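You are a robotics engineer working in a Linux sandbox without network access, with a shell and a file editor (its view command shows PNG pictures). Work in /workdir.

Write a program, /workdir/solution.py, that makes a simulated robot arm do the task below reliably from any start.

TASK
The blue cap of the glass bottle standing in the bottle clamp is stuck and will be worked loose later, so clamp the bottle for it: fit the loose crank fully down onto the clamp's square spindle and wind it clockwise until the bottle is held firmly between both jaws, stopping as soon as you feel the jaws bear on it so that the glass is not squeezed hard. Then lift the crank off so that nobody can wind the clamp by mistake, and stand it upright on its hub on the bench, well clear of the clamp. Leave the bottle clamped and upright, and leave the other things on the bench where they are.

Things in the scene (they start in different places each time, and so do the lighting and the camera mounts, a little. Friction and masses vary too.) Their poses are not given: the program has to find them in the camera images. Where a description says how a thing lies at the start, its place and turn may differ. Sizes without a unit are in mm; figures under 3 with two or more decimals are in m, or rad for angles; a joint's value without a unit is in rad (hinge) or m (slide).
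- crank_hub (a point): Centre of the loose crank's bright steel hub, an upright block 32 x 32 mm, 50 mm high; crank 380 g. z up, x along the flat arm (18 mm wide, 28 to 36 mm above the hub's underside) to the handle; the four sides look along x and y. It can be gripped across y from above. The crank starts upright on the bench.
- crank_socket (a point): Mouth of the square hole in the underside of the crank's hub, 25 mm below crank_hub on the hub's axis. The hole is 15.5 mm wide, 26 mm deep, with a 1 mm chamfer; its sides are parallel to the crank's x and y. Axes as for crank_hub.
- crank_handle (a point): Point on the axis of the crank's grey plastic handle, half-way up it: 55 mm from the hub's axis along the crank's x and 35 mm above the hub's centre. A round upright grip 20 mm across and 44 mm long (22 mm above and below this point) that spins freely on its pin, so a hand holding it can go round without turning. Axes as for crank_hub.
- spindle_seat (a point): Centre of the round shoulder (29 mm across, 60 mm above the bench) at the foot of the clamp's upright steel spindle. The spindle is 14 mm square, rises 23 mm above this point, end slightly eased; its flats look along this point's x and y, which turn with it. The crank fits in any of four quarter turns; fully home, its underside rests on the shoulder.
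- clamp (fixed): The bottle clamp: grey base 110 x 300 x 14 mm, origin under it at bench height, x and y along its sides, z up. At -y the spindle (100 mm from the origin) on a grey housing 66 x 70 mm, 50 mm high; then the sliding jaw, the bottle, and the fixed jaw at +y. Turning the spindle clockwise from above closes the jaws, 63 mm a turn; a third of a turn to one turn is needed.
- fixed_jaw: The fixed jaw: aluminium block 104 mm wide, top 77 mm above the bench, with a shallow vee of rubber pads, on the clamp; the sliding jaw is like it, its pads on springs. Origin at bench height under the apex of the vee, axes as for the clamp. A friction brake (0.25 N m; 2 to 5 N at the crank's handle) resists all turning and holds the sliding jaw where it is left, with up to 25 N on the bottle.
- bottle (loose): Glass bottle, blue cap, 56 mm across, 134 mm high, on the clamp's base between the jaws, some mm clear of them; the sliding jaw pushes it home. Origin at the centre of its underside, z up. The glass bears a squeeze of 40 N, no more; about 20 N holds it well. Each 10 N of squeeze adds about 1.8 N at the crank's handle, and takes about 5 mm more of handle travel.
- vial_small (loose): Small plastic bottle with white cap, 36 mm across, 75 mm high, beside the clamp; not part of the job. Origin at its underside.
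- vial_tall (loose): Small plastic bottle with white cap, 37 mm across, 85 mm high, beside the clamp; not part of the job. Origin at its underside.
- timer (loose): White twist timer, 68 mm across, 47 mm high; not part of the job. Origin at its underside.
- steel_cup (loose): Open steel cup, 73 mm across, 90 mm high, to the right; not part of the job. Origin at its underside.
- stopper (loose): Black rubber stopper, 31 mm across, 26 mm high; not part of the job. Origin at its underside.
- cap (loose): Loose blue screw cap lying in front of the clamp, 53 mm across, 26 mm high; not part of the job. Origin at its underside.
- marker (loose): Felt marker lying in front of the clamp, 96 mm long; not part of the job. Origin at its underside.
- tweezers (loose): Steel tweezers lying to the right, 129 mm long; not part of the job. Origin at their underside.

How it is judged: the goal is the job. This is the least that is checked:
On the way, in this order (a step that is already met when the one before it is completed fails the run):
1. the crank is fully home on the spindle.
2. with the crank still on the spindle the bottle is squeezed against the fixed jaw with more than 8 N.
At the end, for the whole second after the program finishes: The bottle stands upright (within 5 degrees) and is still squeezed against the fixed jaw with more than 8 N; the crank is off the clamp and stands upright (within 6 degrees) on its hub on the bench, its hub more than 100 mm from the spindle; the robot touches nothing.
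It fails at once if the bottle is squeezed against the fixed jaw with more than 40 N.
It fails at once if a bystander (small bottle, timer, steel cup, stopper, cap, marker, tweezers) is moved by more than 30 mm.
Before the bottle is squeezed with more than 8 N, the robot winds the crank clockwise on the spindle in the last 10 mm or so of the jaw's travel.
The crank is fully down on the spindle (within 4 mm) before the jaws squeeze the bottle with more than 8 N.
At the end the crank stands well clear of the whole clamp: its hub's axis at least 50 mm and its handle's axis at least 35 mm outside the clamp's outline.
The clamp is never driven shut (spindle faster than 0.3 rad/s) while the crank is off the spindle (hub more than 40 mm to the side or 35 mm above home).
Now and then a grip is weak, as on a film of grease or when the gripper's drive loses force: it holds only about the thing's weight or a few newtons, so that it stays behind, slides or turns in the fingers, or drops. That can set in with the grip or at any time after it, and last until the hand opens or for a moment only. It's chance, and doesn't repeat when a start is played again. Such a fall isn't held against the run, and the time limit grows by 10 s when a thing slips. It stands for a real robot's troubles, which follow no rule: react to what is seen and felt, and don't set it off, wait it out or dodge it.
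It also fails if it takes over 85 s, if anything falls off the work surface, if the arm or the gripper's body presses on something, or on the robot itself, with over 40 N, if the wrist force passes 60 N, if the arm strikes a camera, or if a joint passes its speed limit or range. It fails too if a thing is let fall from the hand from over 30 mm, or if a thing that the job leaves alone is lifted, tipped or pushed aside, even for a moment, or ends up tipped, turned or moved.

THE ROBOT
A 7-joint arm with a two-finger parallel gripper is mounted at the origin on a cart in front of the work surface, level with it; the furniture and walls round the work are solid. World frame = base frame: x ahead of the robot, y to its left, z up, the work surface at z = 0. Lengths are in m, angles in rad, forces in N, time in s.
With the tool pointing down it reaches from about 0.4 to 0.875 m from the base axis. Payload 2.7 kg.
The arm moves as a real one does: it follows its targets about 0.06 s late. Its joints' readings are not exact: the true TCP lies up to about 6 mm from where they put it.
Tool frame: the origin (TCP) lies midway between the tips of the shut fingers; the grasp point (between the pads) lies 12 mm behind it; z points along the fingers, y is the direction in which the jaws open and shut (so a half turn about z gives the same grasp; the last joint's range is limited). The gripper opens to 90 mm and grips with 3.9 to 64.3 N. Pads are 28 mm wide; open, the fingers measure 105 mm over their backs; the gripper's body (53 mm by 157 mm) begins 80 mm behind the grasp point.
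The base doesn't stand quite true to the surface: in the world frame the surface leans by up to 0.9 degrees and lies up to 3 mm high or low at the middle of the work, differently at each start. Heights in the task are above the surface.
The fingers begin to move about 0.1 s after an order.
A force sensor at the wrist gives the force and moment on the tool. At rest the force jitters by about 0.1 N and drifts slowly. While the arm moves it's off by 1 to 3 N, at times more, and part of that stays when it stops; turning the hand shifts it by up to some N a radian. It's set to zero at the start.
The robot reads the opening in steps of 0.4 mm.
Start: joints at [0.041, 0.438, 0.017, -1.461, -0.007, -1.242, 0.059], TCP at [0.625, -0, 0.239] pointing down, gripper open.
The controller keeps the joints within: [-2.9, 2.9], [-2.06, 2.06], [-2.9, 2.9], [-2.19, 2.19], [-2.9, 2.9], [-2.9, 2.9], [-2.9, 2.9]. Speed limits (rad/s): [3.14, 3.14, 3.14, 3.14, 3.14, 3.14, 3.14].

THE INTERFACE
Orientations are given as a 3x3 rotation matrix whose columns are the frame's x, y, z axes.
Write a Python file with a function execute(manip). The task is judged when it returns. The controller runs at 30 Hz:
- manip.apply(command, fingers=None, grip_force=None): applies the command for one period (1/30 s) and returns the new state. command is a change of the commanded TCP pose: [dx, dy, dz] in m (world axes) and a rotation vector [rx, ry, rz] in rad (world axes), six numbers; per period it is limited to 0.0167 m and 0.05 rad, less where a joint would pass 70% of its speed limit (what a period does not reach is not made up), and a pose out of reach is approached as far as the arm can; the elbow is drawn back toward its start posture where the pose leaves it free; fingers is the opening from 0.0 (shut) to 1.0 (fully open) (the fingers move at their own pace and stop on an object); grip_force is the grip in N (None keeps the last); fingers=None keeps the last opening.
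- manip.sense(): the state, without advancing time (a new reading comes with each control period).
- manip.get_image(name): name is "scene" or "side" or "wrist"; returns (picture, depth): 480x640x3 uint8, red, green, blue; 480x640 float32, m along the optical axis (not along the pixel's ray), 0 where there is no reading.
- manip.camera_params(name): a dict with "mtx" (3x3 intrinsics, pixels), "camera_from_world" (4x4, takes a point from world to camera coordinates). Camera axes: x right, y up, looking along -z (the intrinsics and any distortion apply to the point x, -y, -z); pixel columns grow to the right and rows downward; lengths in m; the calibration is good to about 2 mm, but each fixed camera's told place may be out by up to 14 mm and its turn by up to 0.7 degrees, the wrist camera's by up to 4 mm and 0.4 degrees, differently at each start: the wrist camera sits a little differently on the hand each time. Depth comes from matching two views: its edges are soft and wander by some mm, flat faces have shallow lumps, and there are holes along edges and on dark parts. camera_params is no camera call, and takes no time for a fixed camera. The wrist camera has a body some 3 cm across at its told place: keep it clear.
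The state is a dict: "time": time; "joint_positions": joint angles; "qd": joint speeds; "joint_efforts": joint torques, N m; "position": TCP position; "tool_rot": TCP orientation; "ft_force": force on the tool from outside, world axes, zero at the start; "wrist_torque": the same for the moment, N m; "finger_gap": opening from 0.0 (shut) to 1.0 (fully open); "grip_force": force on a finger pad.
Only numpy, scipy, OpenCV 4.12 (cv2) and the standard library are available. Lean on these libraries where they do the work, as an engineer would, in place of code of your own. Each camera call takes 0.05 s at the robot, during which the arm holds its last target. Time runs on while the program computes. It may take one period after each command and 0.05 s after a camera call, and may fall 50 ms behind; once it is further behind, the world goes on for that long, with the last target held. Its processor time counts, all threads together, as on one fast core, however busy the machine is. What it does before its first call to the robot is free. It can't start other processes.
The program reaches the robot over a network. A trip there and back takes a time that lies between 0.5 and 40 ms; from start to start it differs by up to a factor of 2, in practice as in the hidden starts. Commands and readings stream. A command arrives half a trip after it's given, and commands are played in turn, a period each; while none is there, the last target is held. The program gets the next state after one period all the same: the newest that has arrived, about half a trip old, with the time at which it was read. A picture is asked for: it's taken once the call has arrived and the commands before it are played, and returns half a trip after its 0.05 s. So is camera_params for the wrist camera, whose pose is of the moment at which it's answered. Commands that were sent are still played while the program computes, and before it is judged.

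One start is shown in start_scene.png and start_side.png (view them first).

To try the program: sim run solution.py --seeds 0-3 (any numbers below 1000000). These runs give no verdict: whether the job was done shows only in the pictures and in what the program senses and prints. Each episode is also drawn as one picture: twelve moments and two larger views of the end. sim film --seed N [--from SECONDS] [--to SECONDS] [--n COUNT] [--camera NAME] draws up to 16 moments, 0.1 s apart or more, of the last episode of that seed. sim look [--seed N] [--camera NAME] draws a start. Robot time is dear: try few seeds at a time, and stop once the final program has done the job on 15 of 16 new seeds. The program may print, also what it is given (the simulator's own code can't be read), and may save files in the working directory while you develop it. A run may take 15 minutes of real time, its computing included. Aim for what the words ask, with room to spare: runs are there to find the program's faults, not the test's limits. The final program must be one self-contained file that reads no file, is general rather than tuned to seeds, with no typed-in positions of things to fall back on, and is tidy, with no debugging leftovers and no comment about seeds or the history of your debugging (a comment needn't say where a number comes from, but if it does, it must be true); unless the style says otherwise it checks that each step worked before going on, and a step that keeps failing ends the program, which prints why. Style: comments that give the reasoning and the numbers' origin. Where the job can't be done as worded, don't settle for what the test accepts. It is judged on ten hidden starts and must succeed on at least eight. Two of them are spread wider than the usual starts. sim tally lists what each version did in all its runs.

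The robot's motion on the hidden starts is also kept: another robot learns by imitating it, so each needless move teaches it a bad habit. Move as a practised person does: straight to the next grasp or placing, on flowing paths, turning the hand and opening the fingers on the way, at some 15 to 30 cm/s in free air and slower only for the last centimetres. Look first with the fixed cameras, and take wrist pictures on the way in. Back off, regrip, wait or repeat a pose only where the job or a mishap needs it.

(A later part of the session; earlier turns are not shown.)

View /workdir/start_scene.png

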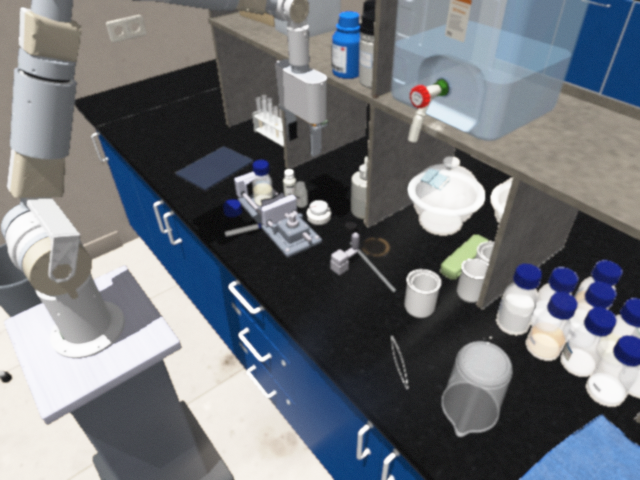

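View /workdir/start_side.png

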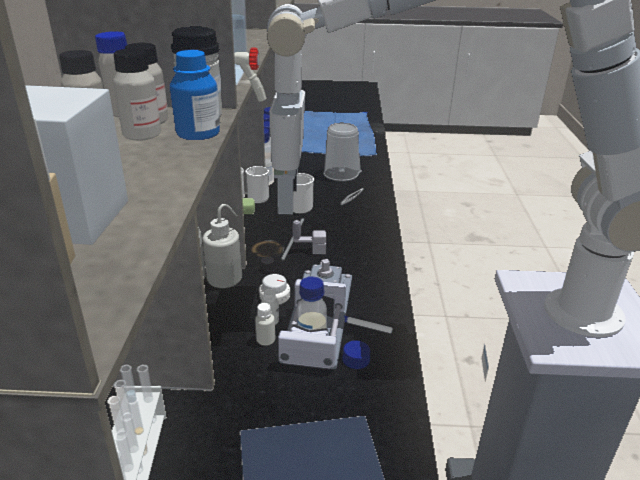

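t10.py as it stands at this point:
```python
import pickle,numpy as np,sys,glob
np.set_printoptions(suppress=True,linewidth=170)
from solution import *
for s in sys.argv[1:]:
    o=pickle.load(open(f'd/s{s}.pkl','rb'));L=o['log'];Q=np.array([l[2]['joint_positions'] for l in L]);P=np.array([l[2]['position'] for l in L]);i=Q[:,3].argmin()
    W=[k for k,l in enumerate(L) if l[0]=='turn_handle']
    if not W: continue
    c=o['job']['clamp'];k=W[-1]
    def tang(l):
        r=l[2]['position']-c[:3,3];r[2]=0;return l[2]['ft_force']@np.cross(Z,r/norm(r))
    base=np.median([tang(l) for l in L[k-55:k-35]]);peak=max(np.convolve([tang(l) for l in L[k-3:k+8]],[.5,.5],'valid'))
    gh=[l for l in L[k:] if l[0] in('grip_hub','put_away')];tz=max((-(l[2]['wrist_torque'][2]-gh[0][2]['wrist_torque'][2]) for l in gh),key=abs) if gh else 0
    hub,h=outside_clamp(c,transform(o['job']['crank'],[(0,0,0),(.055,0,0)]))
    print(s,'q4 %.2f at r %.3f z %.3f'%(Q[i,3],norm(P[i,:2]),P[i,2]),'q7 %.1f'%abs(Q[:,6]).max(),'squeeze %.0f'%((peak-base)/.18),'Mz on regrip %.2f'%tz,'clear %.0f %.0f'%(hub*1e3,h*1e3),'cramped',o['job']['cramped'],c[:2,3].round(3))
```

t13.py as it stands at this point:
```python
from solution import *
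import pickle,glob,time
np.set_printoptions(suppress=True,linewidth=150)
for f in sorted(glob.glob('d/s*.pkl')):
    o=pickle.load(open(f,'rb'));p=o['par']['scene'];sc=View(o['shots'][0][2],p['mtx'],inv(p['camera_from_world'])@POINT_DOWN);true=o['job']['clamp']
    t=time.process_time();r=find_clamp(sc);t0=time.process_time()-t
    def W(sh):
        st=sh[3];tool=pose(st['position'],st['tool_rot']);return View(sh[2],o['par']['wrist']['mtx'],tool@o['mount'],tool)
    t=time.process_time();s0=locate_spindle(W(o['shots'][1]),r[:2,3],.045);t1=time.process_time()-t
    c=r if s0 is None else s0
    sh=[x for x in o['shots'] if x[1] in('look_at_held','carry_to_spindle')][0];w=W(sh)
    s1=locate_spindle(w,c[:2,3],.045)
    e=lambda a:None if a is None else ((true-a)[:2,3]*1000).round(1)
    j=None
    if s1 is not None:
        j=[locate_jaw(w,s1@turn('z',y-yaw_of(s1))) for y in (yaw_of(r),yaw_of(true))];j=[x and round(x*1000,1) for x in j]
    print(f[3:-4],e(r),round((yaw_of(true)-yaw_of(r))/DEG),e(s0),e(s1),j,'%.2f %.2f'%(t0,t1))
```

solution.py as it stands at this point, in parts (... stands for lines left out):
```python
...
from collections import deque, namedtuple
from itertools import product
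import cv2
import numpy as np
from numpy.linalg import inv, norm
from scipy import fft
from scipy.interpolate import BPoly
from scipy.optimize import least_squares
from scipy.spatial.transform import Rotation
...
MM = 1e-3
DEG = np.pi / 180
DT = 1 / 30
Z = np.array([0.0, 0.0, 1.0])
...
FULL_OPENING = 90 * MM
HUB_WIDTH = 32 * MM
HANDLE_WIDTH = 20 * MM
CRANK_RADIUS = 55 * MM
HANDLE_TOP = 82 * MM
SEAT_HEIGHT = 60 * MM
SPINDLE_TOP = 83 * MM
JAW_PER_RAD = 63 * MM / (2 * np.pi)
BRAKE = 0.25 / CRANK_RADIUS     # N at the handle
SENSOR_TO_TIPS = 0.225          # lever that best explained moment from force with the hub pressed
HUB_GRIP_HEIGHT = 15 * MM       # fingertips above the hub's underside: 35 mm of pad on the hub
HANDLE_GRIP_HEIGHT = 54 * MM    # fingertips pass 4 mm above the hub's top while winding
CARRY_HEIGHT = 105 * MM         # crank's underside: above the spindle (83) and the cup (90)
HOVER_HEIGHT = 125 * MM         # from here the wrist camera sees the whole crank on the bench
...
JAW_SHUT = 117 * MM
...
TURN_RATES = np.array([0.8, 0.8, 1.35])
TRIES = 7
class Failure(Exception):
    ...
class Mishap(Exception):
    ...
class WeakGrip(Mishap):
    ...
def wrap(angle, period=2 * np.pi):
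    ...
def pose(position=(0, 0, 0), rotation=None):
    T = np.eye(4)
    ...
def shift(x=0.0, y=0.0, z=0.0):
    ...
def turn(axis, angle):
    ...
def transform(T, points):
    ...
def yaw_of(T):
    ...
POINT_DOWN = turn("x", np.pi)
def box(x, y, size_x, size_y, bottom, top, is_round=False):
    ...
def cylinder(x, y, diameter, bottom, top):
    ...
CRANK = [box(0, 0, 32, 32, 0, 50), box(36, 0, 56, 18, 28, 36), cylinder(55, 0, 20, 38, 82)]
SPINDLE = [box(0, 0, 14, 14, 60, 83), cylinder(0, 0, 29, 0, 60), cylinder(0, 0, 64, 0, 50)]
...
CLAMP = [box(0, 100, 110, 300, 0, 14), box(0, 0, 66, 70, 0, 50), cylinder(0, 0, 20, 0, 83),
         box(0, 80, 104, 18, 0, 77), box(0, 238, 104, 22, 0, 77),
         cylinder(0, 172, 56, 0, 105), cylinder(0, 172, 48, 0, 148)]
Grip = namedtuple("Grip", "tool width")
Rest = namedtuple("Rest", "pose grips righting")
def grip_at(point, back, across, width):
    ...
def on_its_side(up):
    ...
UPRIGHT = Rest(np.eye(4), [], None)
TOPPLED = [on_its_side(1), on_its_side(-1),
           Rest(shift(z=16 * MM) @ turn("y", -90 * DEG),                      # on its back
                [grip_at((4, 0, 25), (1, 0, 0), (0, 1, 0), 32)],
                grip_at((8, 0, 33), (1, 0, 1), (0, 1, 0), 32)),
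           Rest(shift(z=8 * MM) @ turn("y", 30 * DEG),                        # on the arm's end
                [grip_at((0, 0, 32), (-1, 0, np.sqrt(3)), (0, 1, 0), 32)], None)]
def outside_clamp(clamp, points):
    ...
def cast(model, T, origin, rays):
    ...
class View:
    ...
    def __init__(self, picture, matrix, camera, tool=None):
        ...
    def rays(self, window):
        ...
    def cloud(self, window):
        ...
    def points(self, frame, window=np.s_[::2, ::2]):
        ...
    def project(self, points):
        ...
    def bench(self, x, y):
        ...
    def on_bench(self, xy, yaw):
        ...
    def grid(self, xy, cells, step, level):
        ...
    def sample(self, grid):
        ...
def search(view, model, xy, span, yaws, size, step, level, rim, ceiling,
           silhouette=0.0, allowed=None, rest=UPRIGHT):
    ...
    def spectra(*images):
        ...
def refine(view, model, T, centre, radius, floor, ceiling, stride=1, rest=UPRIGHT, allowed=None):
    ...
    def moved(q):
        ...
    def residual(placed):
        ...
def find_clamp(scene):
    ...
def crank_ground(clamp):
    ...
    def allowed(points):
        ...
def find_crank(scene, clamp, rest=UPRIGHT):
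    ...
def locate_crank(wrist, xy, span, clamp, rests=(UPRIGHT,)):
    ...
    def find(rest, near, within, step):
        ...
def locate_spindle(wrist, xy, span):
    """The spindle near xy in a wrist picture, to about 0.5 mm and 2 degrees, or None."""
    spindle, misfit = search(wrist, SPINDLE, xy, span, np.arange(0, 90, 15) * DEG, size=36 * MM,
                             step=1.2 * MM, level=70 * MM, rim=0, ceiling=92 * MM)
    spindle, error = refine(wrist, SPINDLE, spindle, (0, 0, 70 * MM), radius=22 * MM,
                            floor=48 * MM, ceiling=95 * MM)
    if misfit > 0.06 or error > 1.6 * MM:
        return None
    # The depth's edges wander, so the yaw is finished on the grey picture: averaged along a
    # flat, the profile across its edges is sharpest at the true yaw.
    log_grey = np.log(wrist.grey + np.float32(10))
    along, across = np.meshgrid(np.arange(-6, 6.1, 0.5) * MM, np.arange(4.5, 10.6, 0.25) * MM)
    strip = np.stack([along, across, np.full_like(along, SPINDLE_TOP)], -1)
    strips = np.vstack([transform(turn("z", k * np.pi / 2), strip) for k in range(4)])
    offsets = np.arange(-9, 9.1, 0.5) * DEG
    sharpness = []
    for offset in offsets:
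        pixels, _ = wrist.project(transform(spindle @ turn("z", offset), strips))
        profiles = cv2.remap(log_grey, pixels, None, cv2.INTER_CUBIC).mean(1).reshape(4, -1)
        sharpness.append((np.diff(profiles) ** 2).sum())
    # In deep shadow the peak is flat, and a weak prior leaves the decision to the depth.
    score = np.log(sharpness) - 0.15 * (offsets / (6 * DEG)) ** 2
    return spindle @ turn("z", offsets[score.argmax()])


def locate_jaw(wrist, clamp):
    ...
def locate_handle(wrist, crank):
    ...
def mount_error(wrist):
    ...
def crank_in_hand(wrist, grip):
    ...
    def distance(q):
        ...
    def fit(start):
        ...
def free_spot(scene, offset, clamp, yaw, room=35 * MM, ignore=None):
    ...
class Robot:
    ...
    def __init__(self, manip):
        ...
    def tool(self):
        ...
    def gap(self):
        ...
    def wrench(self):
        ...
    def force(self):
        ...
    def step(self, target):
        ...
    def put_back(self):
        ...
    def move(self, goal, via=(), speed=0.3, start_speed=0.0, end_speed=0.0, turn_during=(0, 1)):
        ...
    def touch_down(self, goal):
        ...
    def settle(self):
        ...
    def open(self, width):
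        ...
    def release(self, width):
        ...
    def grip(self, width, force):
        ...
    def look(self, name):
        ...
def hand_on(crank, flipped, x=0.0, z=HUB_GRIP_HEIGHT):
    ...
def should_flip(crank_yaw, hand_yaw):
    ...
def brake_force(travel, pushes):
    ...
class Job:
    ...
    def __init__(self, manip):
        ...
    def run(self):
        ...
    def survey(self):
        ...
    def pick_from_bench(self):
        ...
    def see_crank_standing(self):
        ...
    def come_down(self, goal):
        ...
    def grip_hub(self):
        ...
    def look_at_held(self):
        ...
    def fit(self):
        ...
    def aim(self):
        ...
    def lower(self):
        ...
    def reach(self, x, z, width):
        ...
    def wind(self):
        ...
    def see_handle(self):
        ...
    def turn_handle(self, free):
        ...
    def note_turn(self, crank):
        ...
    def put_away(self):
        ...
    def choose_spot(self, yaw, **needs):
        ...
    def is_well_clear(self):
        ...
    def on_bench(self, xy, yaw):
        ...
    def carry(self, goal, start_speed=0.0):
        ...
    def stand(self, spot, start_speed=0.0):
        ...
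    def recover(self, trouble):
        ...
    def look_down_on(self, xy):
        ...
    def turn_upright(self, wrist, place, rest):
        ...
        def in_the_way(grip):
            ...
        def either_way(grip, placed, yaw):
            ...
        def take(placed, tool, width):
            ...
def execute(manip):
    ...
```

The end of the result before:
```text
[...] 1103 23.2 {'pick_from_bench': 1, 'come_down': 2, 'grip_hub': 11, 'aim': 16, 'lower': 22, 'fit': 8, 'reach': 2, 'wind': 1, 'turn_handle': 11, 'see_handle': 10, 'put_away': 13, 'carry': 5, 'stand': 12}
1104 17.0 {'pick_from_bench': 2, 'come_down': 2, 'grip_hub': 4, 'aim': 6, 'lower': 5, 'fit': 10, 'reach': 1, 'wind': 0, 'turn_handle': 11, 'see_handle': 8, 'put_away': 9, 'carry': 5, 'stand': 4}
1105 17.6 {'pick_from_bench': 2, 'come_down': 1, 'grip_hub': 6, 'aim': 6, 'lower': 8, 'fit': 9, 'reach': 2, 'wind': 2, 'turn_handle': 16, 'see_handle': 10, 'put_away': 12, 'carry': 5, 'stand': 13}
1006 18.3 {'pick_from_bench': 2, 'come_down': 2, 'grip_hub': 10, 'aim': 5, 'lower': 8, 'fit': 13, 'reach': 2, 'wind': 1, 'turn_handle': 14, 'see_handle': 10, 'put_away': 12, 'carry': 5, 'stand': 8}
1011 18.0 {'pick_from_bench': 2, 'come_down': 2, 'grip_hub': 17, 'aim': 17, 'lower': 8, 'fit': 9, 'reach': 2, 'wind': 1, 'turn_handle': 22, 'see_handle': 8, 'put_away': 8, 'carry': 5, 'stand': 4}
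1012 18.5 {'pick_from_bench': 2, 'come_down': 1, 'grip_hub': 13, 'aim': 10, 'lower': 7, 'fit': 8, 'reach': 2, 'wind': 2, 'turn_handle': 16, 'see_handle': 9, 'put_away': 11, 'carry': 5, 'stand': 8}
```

```bash
cd /workdir && cat > t15.py <<'P'
from solution import *
import pickle,sys
np.set_printoptions(suppress=True,linewidth=150)
o=pickle.load(open(f'd/s{sys.argv[1]}.pkl','rb'));sp=o['job']['clamp']
print([(x[1],round(x[3]['time'],1)) for x in o['shots']], sp[:3,3])
for l in o['log'][::int(sys.argv[4])]:
    t=l[2]['time']
    if float(sys.argv[2])<t<float(sys.argv[3]): print(l[0],round(t,2),round(l[2]['finger_gap']*90,1),round(l[2]['grip_force']),l[2]['ft_force'].round(1),((l[2]['position']-sp[:3,3])*1000).round(1),round(yaw_of(l[1])/DEG,1),{k:round(float(v),2) for k,v in l[3].items()})
P
python3 t15.py 1103 2 12 3; python3 t15.py 1011 2 4 2;python3 t15.py 1011 6.5 14 4; python3 t10.py 1100 1101 1102 1103 1104 1105 1006 1011 1012
```

```text
[('survey', 0.1), ('survey', 0.1), ('see_crank_standing', 1.9), ('look_at_held', 4.7), ('look_at_held', 9.0), ('look_at_held', 9.9), ('wind', 13.5), ('see_handle', 18.5), ('choose_spot', 19.2), ('look_at_held', 21.2), ('see_crank_standing', 23.2)] [ 0.56100039 -0.07323194 -0.00119364]
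come_down 2.07 71.1 0 [ 0.3 -0.   1. ] [  -8.6 -223.4  121.8] -44.0 {}
come_down 2.17 61.8 0 [0.2 0.1 1.3] [  -9.  -222.1  112.2] -41.7 {}
come_down 2.27 50.9 0 [-0.1 -0.4  0.4] [ -10.5 -221.8   95.1] -39.1 {}
come_down 2.37 48.2 0 [-0.3 -0.5 -0.1] [ -11.4 -221.3   74. ] -37.2 {}
come_down 2.47 48.2 0 [-1.  -0.4  0.6] [ -12.2 -220.5   52.3] -36.9 {}
come_down 2.57 47.8 0 [ 0.1 -0.1 -0.1] [ -13.  -219.9   32.8] -36.9 {}
come_down 2.67 47.8 0 [ 0.1 -0.2 -0.8] [ -13.7 -219.4   18.5] -36.9 {}
grip_hub 2.77 47.8 0 [-0.3  0.2 -0.8] [ -14.2 -218.9   12.3] -36.9 {}
grip_hub 2.87 44.7 0 [0.1 0.1 0.2] [ -13.8 -219.1   12.1] -36.9 {}
grip_hub 2.97 33.8 0 [-0.1 -0.1  0.1] [ -13.7 -219.2   11.9] -36.9 {}
grip_hub 3.07 31.9 60 [-2.2  2.1 10.5] [ -13.7 -219.2   11.8] -36.9 {}
aim 3.17 31.9 60 [-1.4  0.9  3.2] [ -13.6 -219.4   11.8] -36.9 {}
aim 3.27 31.9 60 [ 0.5 -0.1 -5.2] [ -14.5 -218.6   14.8] -36.9 {}
aim 3.37 31.9 60 [-0.6  0.4 -5.4] [ -18.3 -216.7   27.4] -36.9 {}
aim 3.47 31.9 60 [-0.5  0.1 -4.6] [ -18.9 -216.4   48. ] -36.8 {}
aim 3.57 31.9 60 [ 1.1 -0.8 -3.3] [ -18.3 -215.6   73. ] -35.3 {}
aim 3.67 31.9 60 [-0.9 -2.2 -2.9] [ -18.1 -210.6   99.4] -32.5 {}
aim 3.77 31.9 60 [-0.8 -2.1 -0.7] [ -12.7 -193.2  120.3] -28.6 {}
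aim 3.87 31.9 60 [ 0.8  0.4 -2.9] [  -9.8 -162.3  126.4] -24.1 {}
aim 3.97 31.9 60 [-0.3  0.5 -3.4] [  -9.9 -131.1  125.7] -19.3 {}
aim 4.07 31.9 60 [-0.7  0.3 -3.7] [  -7.9 -103.9  124.3] -14.7 {}
aim 4.17 31.9 60 [-0.2  0.4 -3.1] [ -5.6 -79.7 123.1] -10.6 {}
aim 4.27 31.9 60 [ 0.4  0.5 -3.1] [ -3.7 -59.8 122.3] -7.4 {}
aim 4.37 31.9 60 [ 0.2  0.8 -4.1] [ -2.4 -46.7 121.8] -5.4 {}
aim 4.47 31.9 60 [-0.1  0.5 -3.8] [ -1.8 -41.6 121.6] -5.0 {}
aim 4.57 31.9 60 [-0.2  0.1 -3.4] [ -1.4 -40.4 121.6] -5.0 {}
aim 4.67 31.9 60 [ 0.1  0.2 -3.7] [ -1.4 -39.8 121.6] -5.0 {}
lower 4.92 31.9 60 [ 0.1 -0.5 -3.6] [ -2.5 -42.7 121.8] -4.1 {}
lower 5.02 31.9 60 [-0.7 -2.  -3.6] [ -2.3 -42.4 121.8] 0.0 {}
lower 5.12 31.9 60 [-0.5  0.2 -3.5] [ -0.7 -35.6 121.7] 6.5 {}
lower 5.22 31.9 60 [ 0.1  0.3 -3.4] [  0.2 -26.5 121.3] 13.9 {}
lower 5.32 31.9 60 [-0.1  0.1 -4. ] [  0.9 -17.7 120.6] 21.1 {}
lower 5.42 31.9 60 [-0.1  0.1 -3.3] [  1.7  -9.8 119.7] 26.9 {}
lower 5.52 31.9 60 [-0.   1.3 -3.6] [  2.1  -4.7 118.3] 30.0 {}
lower 5.62 31.9 60 [ 0.  -0.1 -3.8] [  2.3  -3.4 116.9] 30.2 {'push': 0.41}
lower 5.72 31.9 60 [-0.2  1.2 -4.2] [  1.7  -0.6 115.2] 30.2 {'push': -0.17}
lower 5.82 31.9 60 [-0.1 -0.  -3.2] [  2.1  -2.5 113.6] 30.2 {'push': 0.14}
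lower 5.92 31.9 60 [ 0.2 -0.7 -3.4] [  1.4  -4.5 110.1] 30.2 {'push': 0.2}
lower 6.02 31.9 60 [-0.5 -0.  -4. ] [  0.5  -2.4 106. ] 30.2 {'push': -0.21}
lower 6.12 31.9 60 [-0.1  0.3 -3.9] [  0.7  -1.7 102.2] 30.2 {'push': -0.26}
lower 6.22 31.9 60 [-0.4 -0.3 -3.8] [ 0.2 -2.8 99.7] 30.2 {'push': -0.51}
lower 6.32 31.9 60 [-0.2 -0.3 -3.7] [ 0.4 -2.7 98.1] 30.2 {'push': -0.19}
lower 6.42 31.9 60 [-1.7  0.2  7.4] [ 0.6 -2.3 96.9] 30.2 {'push': 2.23}
lower 6.52 31.9 60 [-1.2  1.1 10.1] [ 0.6 -2.4 96.6] 30.2 {'push': 12.33}
lower 6.62 31.9 60 [0.8 1.2 9.1] [ 0.5 -2.4 96.6] 30.2 {'push': 13.05}
lower 6.72 31.9 60 [-0.2  1.7  8.1] [ 0.5 -2.4 96.6] 30.2 {'push': 11.99}
lower 6.82 31.9 60 [-1.3  1.8  7.6] [ 0.7 -2.5 96.6] 30.2 {'push': 11.7}
lower 6.92 31.9 60 [-1.3  1.9  6.1] [ 1.  -2.9 96.5] 30.2 {'push': 10.47}
lower 7.02 31.9 60 [-1.3  2.4  5.8] [ 1.1 -3.1 96.5] 30.2 {'push': 9.43}
lower 7.12 31.9 60 [-2.   2.8  5.7] [ 1.3 -3.2 96.4] 30.2 {'push': 9.22}
lower 7.22 31.9 60 [0.2 1.6 2.8] [ 1.4 -3.7 96.4] 30.6 {'push': 7.57}
lower 7.32 31.9 60 [-0.4 -1.7  3.4] [ 1.9 -4.5 96.8] 32.1 {'push': 6.2}
lower 7.42 31.9 60 [0.6 1.6 4.1] [ 2.2 -4.5 96.9] 34.4 {'push': 7.12}
lower 7.52 31.9 60 [0.2 1.3 6.1] [ 2.1 -5.3 96.9] 36.8 {'push': 8.08}
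lower 7.62 31.9 60 [-0.3  1.4  7.2] [ 2.3 -5.7 96.9] 38.3 {'push': 10.02}
lower 7.72 31.9 60 [-1.4 -1.   4.1] [ 2.4 -5.7 97. ] 37.2 {'push': 10.48}
lower 7.82 31.9 60 [-1.4  0.6  4.6] [ 2.6 -5.6 97.1] 34.4 {'push': 7.82}
lower 7.92 31.9 60 [-1.5  1.1  5. ] [ 2.9 -6.1 97.1] 30.9 {'push': 8.27}
lower 8.02 31.9 60 [-1.2  0.6  4.7] [ 3.  -6.6 97.1] 27.4 {'push': 8.43}
lower 8.12 31.9 60 [-1.2  0.2  4.7] [ 3.  -7.  97.2] 24.3 {'push': 8.03}
lower 8.22 31.9 60 [-1.   0.   4.5] [ 2.8 -7.1 97.1] 22.1 {'push': 7.98}
lower 8.32 31.9 60 [-1.3 -0.3  4. ] [ 2.8 -7.1 97.2] 21.3 {'push': 7.68}
lower 8.42 31.9 60 [-1.6 -0.4  3.9] [ 2.9 -7.  97.2] 21.8 {'push': 7.38}
lower 8.52 31.9 60 [-0.1  0.5  1.9] [ 3.2 -7.  97.2] 23.7 {'push': 6.86}
lower 8.62 31.9 60 [-1.5 -0.1  7.5] [ 3.6 -6.8 97.1] 26.6 {'push': 6.45}
lower 8.72 31.9 60 [-2.3  0.1 16.1] [ 4.6 -6.7 97. ] 30.1 {'push': 13.71}
lower 8.82 31.9 60 [-1.5 -0.2 19.6] [ 5.6 -6.6 97. ] 33.6 {'push': 22.24}
lower 8.92 31.9 60 [-0.6 -0.8  5.3] [ 6.3 -6.2 97.2] 36.6 {'push': 17.59}
aim 9.07 31.9 60 [ 0.7  0.5 -4.6] [ 6.1 -5.5 97.5] 37.4 {}
aim 9.18 31.9 60 [ 0.4 -0.3 -5.6] [  1.7  -5.1 103.1] 37.4 {}
aim 9.28 31.9 60 [-1.6  2.1 -3.1] [ -0.5  -6.4 117. ] 36.2 {}
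aim 9.38 31.9 60 [ 2.5  1.2 -3.8] [  4.4 -18.5 126.1] 34.0 {}
aim 9.47 31.9 60 [ 0.4 -1.4 -2.8] [  2.6 -38.4 127.1] 31.7 {}
aim 9.57 31.9 60 [-0.9 -1.  -3.8] [ -0.  -52.4 124.1] 30.3 {}
aim 9.68 31.9 60 [ 0.1 -0.1 -3.9] [  0.1 -55.9 121.9] 30.2 {}
aim 9.78 31.9 60 [ 0.1 -0.  -3.5] [  0.5 -55.5 121.2] 30.2 {}
lower 9.93 31.9 60 [-0.   0.2 -3.5] [  1.  -55.7 120.7] 30.2 {}
lower 10.03 31.9 60 [ 0.3 -0.6 -3.5] [  1.  -55.  120.5] 28.6 {}
lower 10.13 31.9 60 [-0.1  0.  -3.8] [  1.1 -50.8 120.4] 24.1 {}
lower 10.23 31.9 60 [ 0.2  0.1 -3.9] [  1.2 -44.1 120.5] 17.8 {}
lower 10.33 31.9 60 [-0.4 -0.  -4. ] [  1.5 -35.8 120.5] 10.4 {}
lower 10.43 31.9 60 [-0.4  0.2 -3.2] [  1.7 -26.7 120.4] 2.9 {}
lower 10.53 31.9 60 [-0.2 -0.1 -3.5] [  1.8 -17.8 120. ] -3.9 {}
lower 10.63 31.9 60 [ 0.6 -0.5 -3.9] [  1.6  -9.9 119.3] -9.1 {}
lower 10.73 31.9 60 [-0.7 -0.  -3.4] [  1.5  -4.1 118.4] -11.7 {}
lower 10.83 31.9 60 [ 0.6  0.6 -2.8] [  3.5  -2.3 117.5] -11.9 {'push': 0.18}
lower 10.93 31.9 60 [ 0.  -0.4 -3.6] [  2.6  -2.5 115.5] -11.9 {'push': 0.39}
lower 11.03 31.9 60 [-0.1 -0.1 -3.5] [  0.4  -2.3 111.8] -11.9 {'push': 0.08}
lower 11.13 31.9 60 [-0.3  0.4 -3.3] [  0.2  -0.8 108.1] -11.9 {'push': -0.19}
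lower 11.23 31.9 60 [-0.1 -0.1 -3.4] [  0.9  -1.1 104.8] -11.9 {'push': -0.1}
lower 11.33 31.9 60 [-0.1 -0.1 -3.9] [ -0.   -1.8 102.2] -11.9 {'push': -0.03}
lower 11.43 31.9 60 [-0.1 -0.1 -3.3] [ -0.1  -1.6 100.3] -11.9 {'push': -0.01}
lower 11.53 31.9 60 [ 0.1  0.1 -3.7] [ 0.3 -1.2 98. ] -11.9 {'push': -0.18}
lower 11.63 31.9 60 [-0.1  0.2 -3.8] [-0.  -1.4 96.2] -11.9 {'push': -0.16}
lower 11.73 31.9 60 [-0.2  0.5 -3.7] [-0.1 -1.4 94.5] -11.9 {'push': 0.17}
lower 11.83 31.9 60 [ 0.2 -0.1 -3.4] [ 0.2 -1.3 92.2] -11.9 {'push': -0.0}
lower 11.93 31.9 60 [ 0.2 -0.  -3.8] [-0.  -1.2 88.1] -11.9 {'push': 0.09}
[('survey', 0.1), ('survey', 0.1), ('see_crank_standing', 1.8), ('look_at_held', 5.1), ('wind', 8.2), ('see_handle', 13.6), ('choose_spot', 14.3), ('look_at_held', 16.2), ('see_crank_standing', 18.0)] [ 0.53694102 -0.01868501 -0.00081915]
come_down 2.07 61.0 0 [-0.2 -0.   1.1] [  -6.2 -256.3  114.7] -56.7 {}
come_down 2.13 53.3 0 [ 0.3 -0.8  1.3] [  -7.  -259.1  103.3] -55.0 {}
come_down 2.2 49.4 0 [-0.2 -0.8  0.3] [  -7.8 -260.2   89.5] -53.4 {}
come_down 2.27 48.2 0 [-0.3  0.5 -0.6] [  -8.4 -260.2   74.5] -52.3 {}
come_down 2.33 48.2 0 [-0.3  0.6  0.3] [  -8.7 -259.9   59.4] -51.9 {}
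come_down 2.4 48.2 0 [ 0.6 -0.3  0.5] [  -9.2 -259.7   45.1] -51.9 {}
come_down 2.47 47.8 0 [ 0.6 -0.4  0.1] [  -9.7 -259.6   32.4] -51.9 {}
come_down 2.53 47.8 0 [ 0.1 -0.1 -0.7] [ -10.  -259.3   22.2] -51.9 {}
come_down 2.6 47.8 0 [-0.1 -0.2 -0.9] [ -10.2 -258.8   15.3] -51.9 {}
grip_hub 2.67 47.8 0 [ 0.   0.  -0.5] [ -10.3 -258.5   12.6] -51.9 {}
grip_hub 2.73 46.6 0 [-0.3  0.1 -0. ] [  -9.9 -258.6   12.5] -51.9 {}
grip_hub 2.8 40.4 0 [-0.1  0.   0. ] [  -9.6 -258.6   12.3] -51.9 {}
grip_hub 2.87 33.0 1 [ 2.4  1.4 -0.1] [  -9.3 -258.6   12.1] -51.9 {}
grip_hub 2.93 31.9 60 [-2.4  2.3 13.1] [  -9.3 -258.6   12.1] -51.9 {}
aim 3.0 31.9 60 [-3.1  3.  16.1] [  -9.1 -258.7   12.1] -51.9 {}
aim 3.07 31.9 60 [-0.6  0.7  3.8] [  -9.  -258.7   12.2] -51.9 {}
aim 3.13 31.9 60 [ 0.7 -0.5 -4.8] [  -9.3 -258.5   12.7] -51.9 {}
aim 3.2 31.9 60 [ 0.3 -0.7 -4.8] [ -10.7 -257.7   16.7] -51.9 {}
aim 3.27 31.9 60 [ 0.4 -0.6 -4.8] [ -12.7 -256.9   23.8] -51.9 {}
aim 3.33 31.9 60 [-1.  -0.4 -5.3] [ -14.4 -256.1   33.6] -51.9 {}
aim 3.4 31.9 60 [-0.4 -0.3 -4.9] [ -13.9 -256.4   46.1] -51.9 {}
aim 3.47 31.9 60 [ 0.2 -0.1 -4.4] [ -13.3 -256.7   59.8] -51.9 {}
aim 3.53 31.9 60 [-0.1 -0.2 -4.4] [ -13.6 -256.1   74.2] -51.0 {}
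aim 3.6 31.9 60 [ 0.2 -1.4 -3.6] [ -14.2 -253.7   89.1] -49.3 {}
aim 3.67 31.9 60 [-0.8 -1.5 -3.1] [ -13.8 -247.8  104. ] -46.7 {}
aim 3.73 31.9 60 [ 0.7 -1.9 -1.4] [ -11.  -236.8  116.7] -43.5 {}
aim 3.8 31.9 60 [-0.7 -0.4 -2. ] [ -10.7 -220.1  123.5] -39.7 {}
aim 3.87 31.9 60 [ 1.1  0.2 -3.2] [ -12.6 -200.9  126.2] -35.5 {}
aim 3.93 31.9 60 [ 0.1  0.6 -2.5] [ -15.4 -181.5  127.1] -30.9 {}
[('survey', 0.1), ('survey', 0.1), ('see_crank_standing', 1.8), ('look_at_held', 5.1), ('wind', 8.2), ('see_handle', 13.6), ('choose_spot', 14.3), ('look_at_held', 16.2), ('see_crank_standing', 18.0)] [ 0.53694102 -0.01868501 -0.00081915]
lower 6.51 31.9 60 [ 0.1 -0.1 -3.6] [-0.3 -1.  94.5] 15.5 {'push': -0.21}
lower 6.64 31.9 60 [-0.2 -0.2 -3.7] [-0.6 -0.9 92.1] 15.5 {'push': -0.11}
lower 6.78 31.9 60 [-0.1  0.3 -3.6] [-0.6 -0.9 87.5] 15.5 {'push': -0.06}
lower 6.91 31.9 60 [-0.1  0.3 -3.7] [-1.  -0.9 81.8] 15.5 {'push': -0.19}
lower 7.04 31.9 60 [ 0.2 -0.2 -4.5] [-1.1 -0.9 76.6] 15.5 {'push': -0.62}
lower 7.17 31.9 60 [-0.2 -0.1 -3.3] [-1.1 -0.8 74.9] 15.5 {'push': -0.4}
lower 7.31 31.9 60 [-1.2  0.7  3.2] [-0.9 -0.9 73.8] 15.5 {'push': -0.2}
fit 7.44 31.9 60 [-1.3  0.9  7.2] [-0.9 -0.9 73.8] 15.5 {}
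reach 7.58 41.6 0 [-0.  -0.1 -0.4] [-1.  -1.  73.1] 15.5 {}
reach 7.71 43.9 0 [ 0.3  0.2 -1.7] [-5.7 -1.6 76.1] 15.5 {}
reach 7.84 43.9 0 [ 1.1 -0.3  0.2] [-12.   -4.4  95.9] 15.5 {}
reach 7.97 43.9 0 [-0.3 -0.1  0.5] [-27.   -9.3 111.9] 15.5 {}
reach 8.11 43.9 0 [-0.7  0.   0.4] [-47.8 -14.  115.1] 15.5 {}
wind 8.29 43.9 0 [ 0.3 -0.3 -0.2] [-53.3 -15.9 115. ] 15.5 {}
wind 8.43 33.0 0 [-0.1 -0.1 -0.1] [-53.3 -15.8 115. ] 15.5 {}
wind 8.56 19.4 35 [ 0.5 -0.2 -0.5] [-53.4 -15.7 115.1] 15.5 {}
turn_handle 8.69 19.4 35 [ 0.3 -0.2 -1.2] [-53.6 -15.5 115.2] 15.5 {'push': 0.21, 'actual': 0.01, 'angle': 0.02, 'rise': -4.33}
turn_handle 8.82 19.4 35 [-2.8 -1.5  1.9] [-53.5 -13.1 115.2] 15.5 {'push': 0.63, 'actual': 0.03, 'angle': 0.11, 'rise': -3.92}
turn_handle 8.96 19.4 35 [-13.8  -8.2  14.3] [-54.3  -7.9 115.2] 16.0 {'push': 2.74, 'actual': 0.11, 'angle': 0.28, 'rise': -1.8}
turn_handle 9.09 19.4 35 [-7.  -4.9  4.1] [-55.1   1.7 115.4] 17.4 {'push': 5.81, 'actual': 0.27, 'angle': 0.52, 'rise': 1.27}
turn_handle 9.22 19.4 35 [ 1.5 -6.4 -3.5] [-53.6  13.9 115.4] 19.7 {'push': 5.61, 'actual': 0.48, 'angle': 0.76, 'rise': 1.06}
turn_handle 9.36 19.4 35 [-3.  -3.9 -3.7] [-47.6  26.3 116.1] 22.9 {'push': 4.77, 'actual': 0.72, 'angle': 1.0, 'rise': -0.85}
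turn_handle 9.49 19.4 35 [-5.  -1.6  0.4] [-38.8  37.9 115.9] 26.7 {'push': 4.7, 'actual': 0.98, 'angle': 1.24, 'rise': -0.47}
turn_handle 9.62 19.4 35 [-4.6 -2.8 -1.3] [-27.1  46.7 115.8] 31.0 {'push': 4.46, 'actual': 1.24, 'angle': 1.48, 'rise': -0.11}
turn_handle 9.76 19.4 35 [-4.  -5.4 -2.6] [-14.1  52.2 115.5] 35.8 {'push': 3.95, 'actual': 1.51, 'angle': 1.73, 'rise': -0.57}
turn_handle 9.89 19.4 35 [-4.8 -3.8 -0.1] [ -0.6  54.1 115.2] 40.8 {'push': 3.72, 'actual': 1.75, 'angle': 1.97, 'rise': -0.47}
turn_handle 10.03 19.4 35 [-5.4 -1.8  1.1] [ 12.7  52.6 114.9] 46.1 {'push': 3.88, 'actual': 2.0, 'angle': 2.21, 'rise': -0.01}
turn_handle 10.16 19.4 35 [-6.  -0.5  2. ] [ 25.1  48.2 114.8] 51.4 {'push': 3.51, 'actual': 2.24, 'angle': 2.45, 'rise': -0.36}
turn_handle 10.29 19.4 35 [-6.3  0.9  2.6] [ 35.9  41.1 114.8] 56.6 {'push': 4.12, 'actual': 2.48, 'angle': 2.7, 'rise': 0.39}
turn_handle 10.43 19.4 35 [-5.2  2.1  2.6] [ 44.6  31.8 114.8] 61.6 {'push': 4.34, 'actual': 2.71, 'angle': 2.94, 'rise': 0.61}
turn_handle 10.56 19.4 35 [-3.7  4.1  2.2] [ 51.   21.  114.9] 66.3 {'push': 4.61, 'actual': 2.95, 'angle': 3.18, 'rise': 0.27}
turn_handle 10.69 19.4 35 [-2.7  4.7  2.7] [ 54.7   9.  115.1] 70.6 {'push': 4.99, 'actual': 3.17, 'angle': 3.42, 'rise': 0.61}
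turn_handle 10.82 19.4 35 [0.4 5.6 1.9] [ 55.5  -3.6 115.3] 74.3 {'push': 5.24, 'actual': 3.4, 'angle': 3.67, 'rise': 0.63}
turn_handle 10.96 19.4 35 [-1.4  5.1  4.9] [ 54.1 -16.2 114.8] 77.3 {'push': 5.21, 'actual': 3.64, 'angle': 3.91, 'rise': 0.26}
turn_handle 11.09 19.4 35 [2.3 3.6 5.9] [ 50.2 -26.6 114.7] 79.4 {'push': 5.14, 'actual': 3.85, 'angle': 4.14, 'rise': -0.08}
turn_handle 11.22 19.4 35 [6.6 1.7 2.9] [ 45.4 -33.5 115.2] 80.5 {'push': 5.8, 'actual': 4.0, 'angle': 4.31, 'rise': 0.57}
turn_handle 11.36 19.4 35 [6.1 0.4 1.4] [ 39.2 -40.6 115.3] 80.9 {'push': 5.81, 'actual': 4.18, 'angle': 4.44, 'rise': 0.71}
turn_handle 11.49 19.4 35 [6.1 0.4 1.4] [ 34.6 -44.7 115.3] 81.0 {'push': 5.84, 'actual': 4.3, 'angle': 4.51, 'rise': 0.73}
turn_handle 11.62 19.4 35 [4.4 2.  1.8] [ 31.1 -47.5 115. ] 81.0 {'push': 5.77, 'actual': 4.39, 'angle': 4.57, 'rise': 0.3}
turn_handle 11.76 19.4 35 [3.9 2.8 2.8] [ 26.4 -50.6 114.7] 81.0 {'push': 5.58, 'actual': 4.48, 'angle': 4.62, 'rise': -0.16}
turn_handle 11.89 19.4 35 [3.7 3.1 1.9] [ 21.2 -53.  114.6] 81.0 {'push': 5.58, 'actual': 4.59, 'angle': 4.67, 'rise': -0.25}
turn_handle 12.03 19.4 35 [4.3 2.4 1. ] [ 17.2 -54.3 114.7] 81.0 {'push': 5.84, 'actual': 4.67, 'angle': 4.73, 'rise': 0.05}
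turn_handle 12.16 19.4 35 [4.4 2.3 0.5] [ 13.9 -55.2 114.8] 81.0 {'push': 5.7, 'actual': 4.73, 'angle': 4.78, 'rise': -0.07}
turn_handle 12.29 19.4 35 [4.5 1.8 0.4] [ 10.8 -55.8 114.8] 81.0 {'push': 5.65, 'actual': 4.79, 'angle': 4.83, 'rise': -0.07}
turn_handle 12.43 19.4 35 [4.8 1.1 0.7] [  7.9 -56.2 114.8] 81.0 {'push': 5.81, 'actual': 4.84, 'angle': 4.89, 'rise': 0.14}
turn_handle 12.56 19.4 35 [5.  0.7 0.3] [  5.  -56.4 114.8] 81.0 {'push': 6.15, 'actual': 4.89, 'angle': 4.94, 'rise': 0.42}
turn_handle 12.69 19.4 35 [5.8 0.7 0.5] [  2.3 -56.5 114.8] 81.0 {'push': 6.23, 'actual': 4.94, 'angle': 4.99, 'rise': 0.53}
turn_handle 12.82 19.4 35 [5.9 0.5 0.3] [ -0.3 -56.5 114.9] 81.0 {'push': 6.68, 'actual': 4.99, 'angle': 5.05, 'rise': 1.0}
turn_handle 12.96 19.4 35 [ 6.9  0.6 -0.3] [ -2.9 -56.3 114.9] 81.0 {'push': 7.54, 'actual': 5.04, 'angle': 5.1, 'rise': 1.85}
turn_handle 13.09 19.4 35 [ 7.2  0.  -0.3] [ -4.7 -56.1 115. ] 81.0 {'push': 7.89, 'actual': 5.07, 'angle': 5.13, 'rise': 2.2}
turn_handle 13.22 19.4 35 [ 7.8 -0.6 -0.1] [ -6.3 -55.9 115. ] 81.0 {'push': 8.36, 'actual': 5.1, 'angle': 5.17, 'rise': 2.64}
see_handle 13.36 19.4 35 [ 8.2 -0.9 -0.2] [ -8.  -55.6 115. ] 81.0 {}
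see_handle 13.49 23.3 1 [ 2.4 -0.1  0.6] [ -9.4 -55.6 114.8] 81.0 {}
reach 13.68 43.5 0 [ 0.1 -0.3  0.1] [-11.5 -54.4 114. ] 81.5 {}
reach 13.82 51.3 0 [ 0.  -0.8  0.1] [-10.4 -45.6 114. ] 84.4 {}
reach 13.95 52.1 0 [0.1 0.3 0.7] [ -5.1 -23.7 109.4] 87.0 {}
1100 q4 -1.95 at r 0.509 z 0.017 q7 2.2 squeeze 21 Mz on regrip -0.04 clear 92 96 cramped False [0.58  0.049]
1101 q4 -1.86 at r 0.524 z 0.115 q7 2.2 squeeze 22 Mz on regrip -0.11 clear 91 144 cramped False [0.578 0.003]
1102 q4 -1.92 at r 0.485 z 0.112 q7 1.6 squeeze 22 Mz on regrip 0.08 clear 129 74 cramped False [ 0.539 -0.005]
1103 q4 -2.07 at r 0.451 z 0.014 q7 1.6 squeeze 21 Mz on regrip 0.04 clear 89 80 cramped False [ 0.561 -0.073]
1104 q4 -1.92 at r 0.492 z 0.116 q7 1.1 squeeze 19 Mz on regrip -0.08 clear 91 144 cramped False [ 0.54  -0.067]
1105 q4 -2.10 at r 0.450 z 0.011 q7 2.0 squeeze 20 Mz on regrip -0.07 clear 103 74 cramped False [0.545 0.013]
1006 q4 -1.94 at r 0.473 z 0.113 q7 1.9 squeeze 21 Mz on regrip -0.06 clear 128 74 cramped False [ 0.522 -0.074]
1011 q4 -1.96 at r 0.482 z 0.115 q7 1.8 squeeze 20 Mz on regrip -0.07 clear 89 144 cramped False [ 0.537 -0.019]
1012 q4 -2.07 at r 0.458 z 0.018 q7 1.3 squeeze 20 Mz on regrip -0.11 clear 91 93 cramped False [ 0.571 -0.034]
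```

```bash
cd /workdir && cat > t16.py <<'P'
from solution import *
import pickle
o=pickle.load(open('d/s1103.pkl','rb'));true=o['job']['spindle']
ims=[]
for sh in [o['shots'][3],o['shots'][5]]:
    st=sh[3];tool=pose(st['position'],st['tool_rot']);w=View(sh[2],o['par']['wrist']['mtx'],tool@o['mount'],tool)
    for c in (true[:2,3]+(.028,0),true[:2,3]):
        sp,m=search(w,SPINDLE,c,.045,np.arange(0,90,15)*DEG,size=.036,step=.0012,level=.07,rim=0,ceiling=.092)
        s2,e=refine(w,SPINDLE,sp,(0,0,.07),radius=.022,floor=.048,ceiling=.095)
        print(yaw_of(sp)/DEG,m,yaw_of(s2)/DEG,e,yaw_of(locate_spindle(w,c,.045))/DEG,(s2-true)[:3,3])
    (u,v),_=w.project(transform(true,(0,0,.083)));u=int(u);v=int(v)
    d=sh[2][1][v-80:v+80,u-80:u+80];dd=cv2.applyColorMap(np.clip((d-np.median(d)+.05)*2500,0,255).astype(np.uint8),cv2.COLORMAP_JET);dd[d==0]=0
    ims.append(cv2.resize(np.hstack([sh[2][0][v-80:v+80,u-80:u+80,::-1],dd]),None,fx=3,fy=3))
cv2.imwrite('v.png',np.vstack(ims))
P
python3 t16.py
```

View /workdir/v.png

```text
45.00216094294558 0.059446827 48.89620476513487 0.0012331429 50.395464271604865 [0.00011742 0.0004708  0.00015109]
74.98897371309856 0.054789692 75.08812751288008 0.00082065095 77.58740038381697 [-0.00025333 -0.00015715  0.00019143]
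0.012760994983206193 0.011283517 -9.976596108181596 0.0006709503 -10.976841629250263 [ 1.11266758e-04 -1.92932147e-05 -1.29864860e-04]
74.99027191817784 0.012119412 77.44917695205406 0.0006709161 77.9490423541285 [ 1.11083895e-04 -1.78907816e-05 -1.16834249e-04]
```

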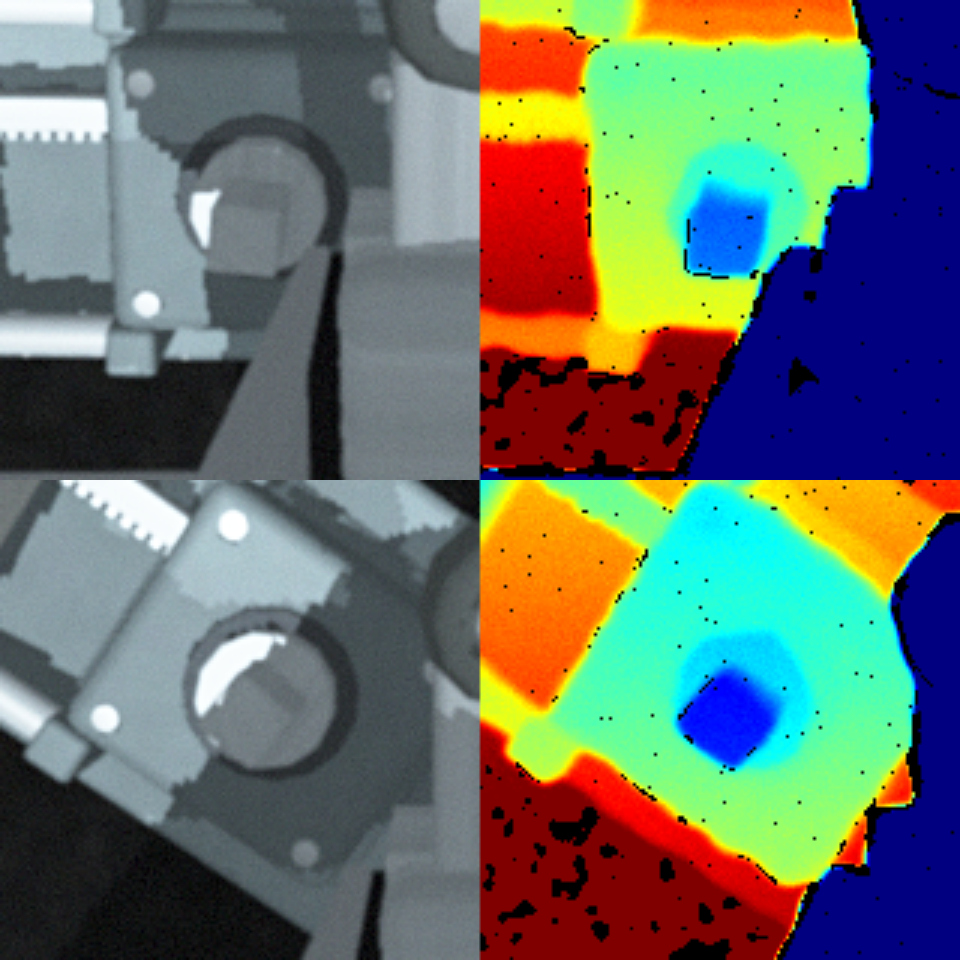

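```bash
cd /workdir && cp solution.py prev2.py && python3 - <<'P'
s=open('solution.py').read()
a=s.index('    spindle, misfit = search(wrist, SPINDLE, xy, span');b=s.index('    spindle, error = refine(wrist, SPINDLE')
s=s[:a]+'''    # Far from xy it is seen from another side, so its yaw is only sought once it has been found.
    for within, yaws in ((span, [0.0]), (5 * MM, np.arange(0, 90, 15) * DEG)):
        spindle, misfit = search(wrist, SPINDLE, xy, within, yaws, size=36 * MM, step=1.2 * MM,
                                 level=70 * MM, rim=0, ceiling=92 * MM)
        xy = spindle[:2, 3]
'''+s[b:]
open('solution.py','w').write(s)
P
cat > t17.py <<'P'
from solution import *
import prev2,pickle,glob,time
np.set_printoptions(suppress=True,linewidth=150)
rng=np.random.default_rng(0);R={'new':[],'old':[],'new0':[],'old0':[]}
for f in sorted(glob.glob('d/s*.pkl')):
    o=pickle.load(open(f,'rb'));true=o['job'].get('spindle')
    sh=[x for x in o['shots'] if x[1] in('look_at_held','carry_to_spindle') and x[3]['position'][2]>.09]
    if true is None or not sh: continue
    def W(sh):
        st=sh[3];tool=pose(st['position'],st['tool_rot']);return View(sh[2],o['par']['wrist']['mtx'],tool@o['mount'],tool)
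    for tag,w in (('',W(sh[0])),('0',W(o['shots'][1]))):
      for k in range(5):
        c=true[:2,3]+rng.uniform(-.03,.03,2)
        for n,fn in(('new',locate_spindle),('old',prev2.locate_spindle)):
            s=fn(w,c,.045)
            r=(np.nan,np.nan) if s is None else (norm((s-true)[:2,3])*1e3,abs(wrap(yaw_of(s)-yaw_of(true),np.pi/2))/DEG)
            R[n+tag].append(r)
            if n=='new' and s is not None and (r[1]>(4 if not tag else 12) or r[0]>4): print(f,tag,np.round(r,1))
for n,r in R.items():
    r=np.array(r);print(n,len(r),'none',np.isnan(r[:,0]).sum(),'yaw>5',(r[:,1]>5).sum(),'pos>4',(r[:,0]>4).sum(),np.nanmedian(r,0))
P
python3 t17.py
```

```text
d/s1006.pkl 0 [ 3.1 43.8]
d/s1006.pkl 0 [ 3.1 43.5]
d/s1006.pkl 0 [ 3.2 41.4]
d/s1006.pkl 0 [ 3.1 44.6]
d/s1006.pkl 0 [ 3.1 43. ]
d/s1103.pkl  [ 0.  42.7]
d/s1103.pkl  [ 0.1 40.8]
d/s1103.pkl  [ 0.1 43. ]
d/s4.pkl 0 [ 3.2 24.2]
d/s4.pkl 0 [ 3.1 19.9]
d/s4.pkl 0 [ 3.2 28.1]
new 245 none 11 yaw>5 3 pos>4 0 [0.30169986 0.32116838]
old 245 none 10 yaw>5 4 pos>4 0 [0.30850341 0.36466947]
new0 245 none 14 yaw>5 39 pos>4 0 [1.71202962 2.09444533]
old0 245 none 15 yaw>5 43 pos>4 0 [1.71134803 2.26720411]
```

```bash
cd /workdir && python3 - <<'P'
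s=open('solution.py').read()
a=s.index('    # Far from xy it is seen from another side, so its yaw');b=s.index('    if misfit > 0.06 or error')
s=s[:a]+'''    rough, misfit = search(wrist, SPINDLE, xy, span, [0.0], size=36 * MM, step=1.2 * MM,
                           level=70 * MM, rim=0, ceiling=92 * MM)
    # The square is too small a part of the model for the search to tell its yaw; the close fit
    # does, if it starts within some 15 degrees.
    fits = [refine(wrist, SPINDLE, rough @ turn("z", yaw * DEG), (0, 0, 70 * MM), radius=22 * MM,
                   floor=48 * MM, ceiling=95 * MM) for yaw in (0, 30, 60)]
    spindle, error = min(fits, key=lambda fit: fit[1])
'''+s[b:]
open('solution.py','w').write(s)
s=open('t17.py').read()
s=s.replace("s=fn(w,c,.045)","t=time.process_time();s=fn(w,c,.045);T[n].append(time.process_time()-t)").replace("rng=np","T={'new':[],'old':[]};rng=np")+"\nprint({k:np.mean(v) for k,v in T.items()})\n"
open('t17.py','w').write(s)
P
python3 t17.py
```

```text
d/s1006.pkl 0 [ 3.2 31.6]
d/s1006.pkl 0 [ 3.2 29.9]
d/s1006.pkl 0 [ 3.2 29.9]
d/s1006.pkl 0 [ 3.2 30.2]
d/s1006.pkl 0 [ 3.2 30.1]
d/s30.pkl  [0.6 4.2]
d/s30.pkl  [0.5 4.4]
new 245 none 10 yaw>5 0 pos>4 0 [0.30355409 0.39315335]
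old 245 none 10 yaw>5 4 pos>4 0 [0.30850341 0.36466947]
new0 245 none 15 yaw>5 36 pos>4 0 [1.73354271 2.32458175]
old0 245 none 15 yaw>5 43 pos>4 0 [1.71134803 2.26720411]
{'new': np.float64(0.19143986711428584), 'old': np.float64(0.09591533230408193)}
```

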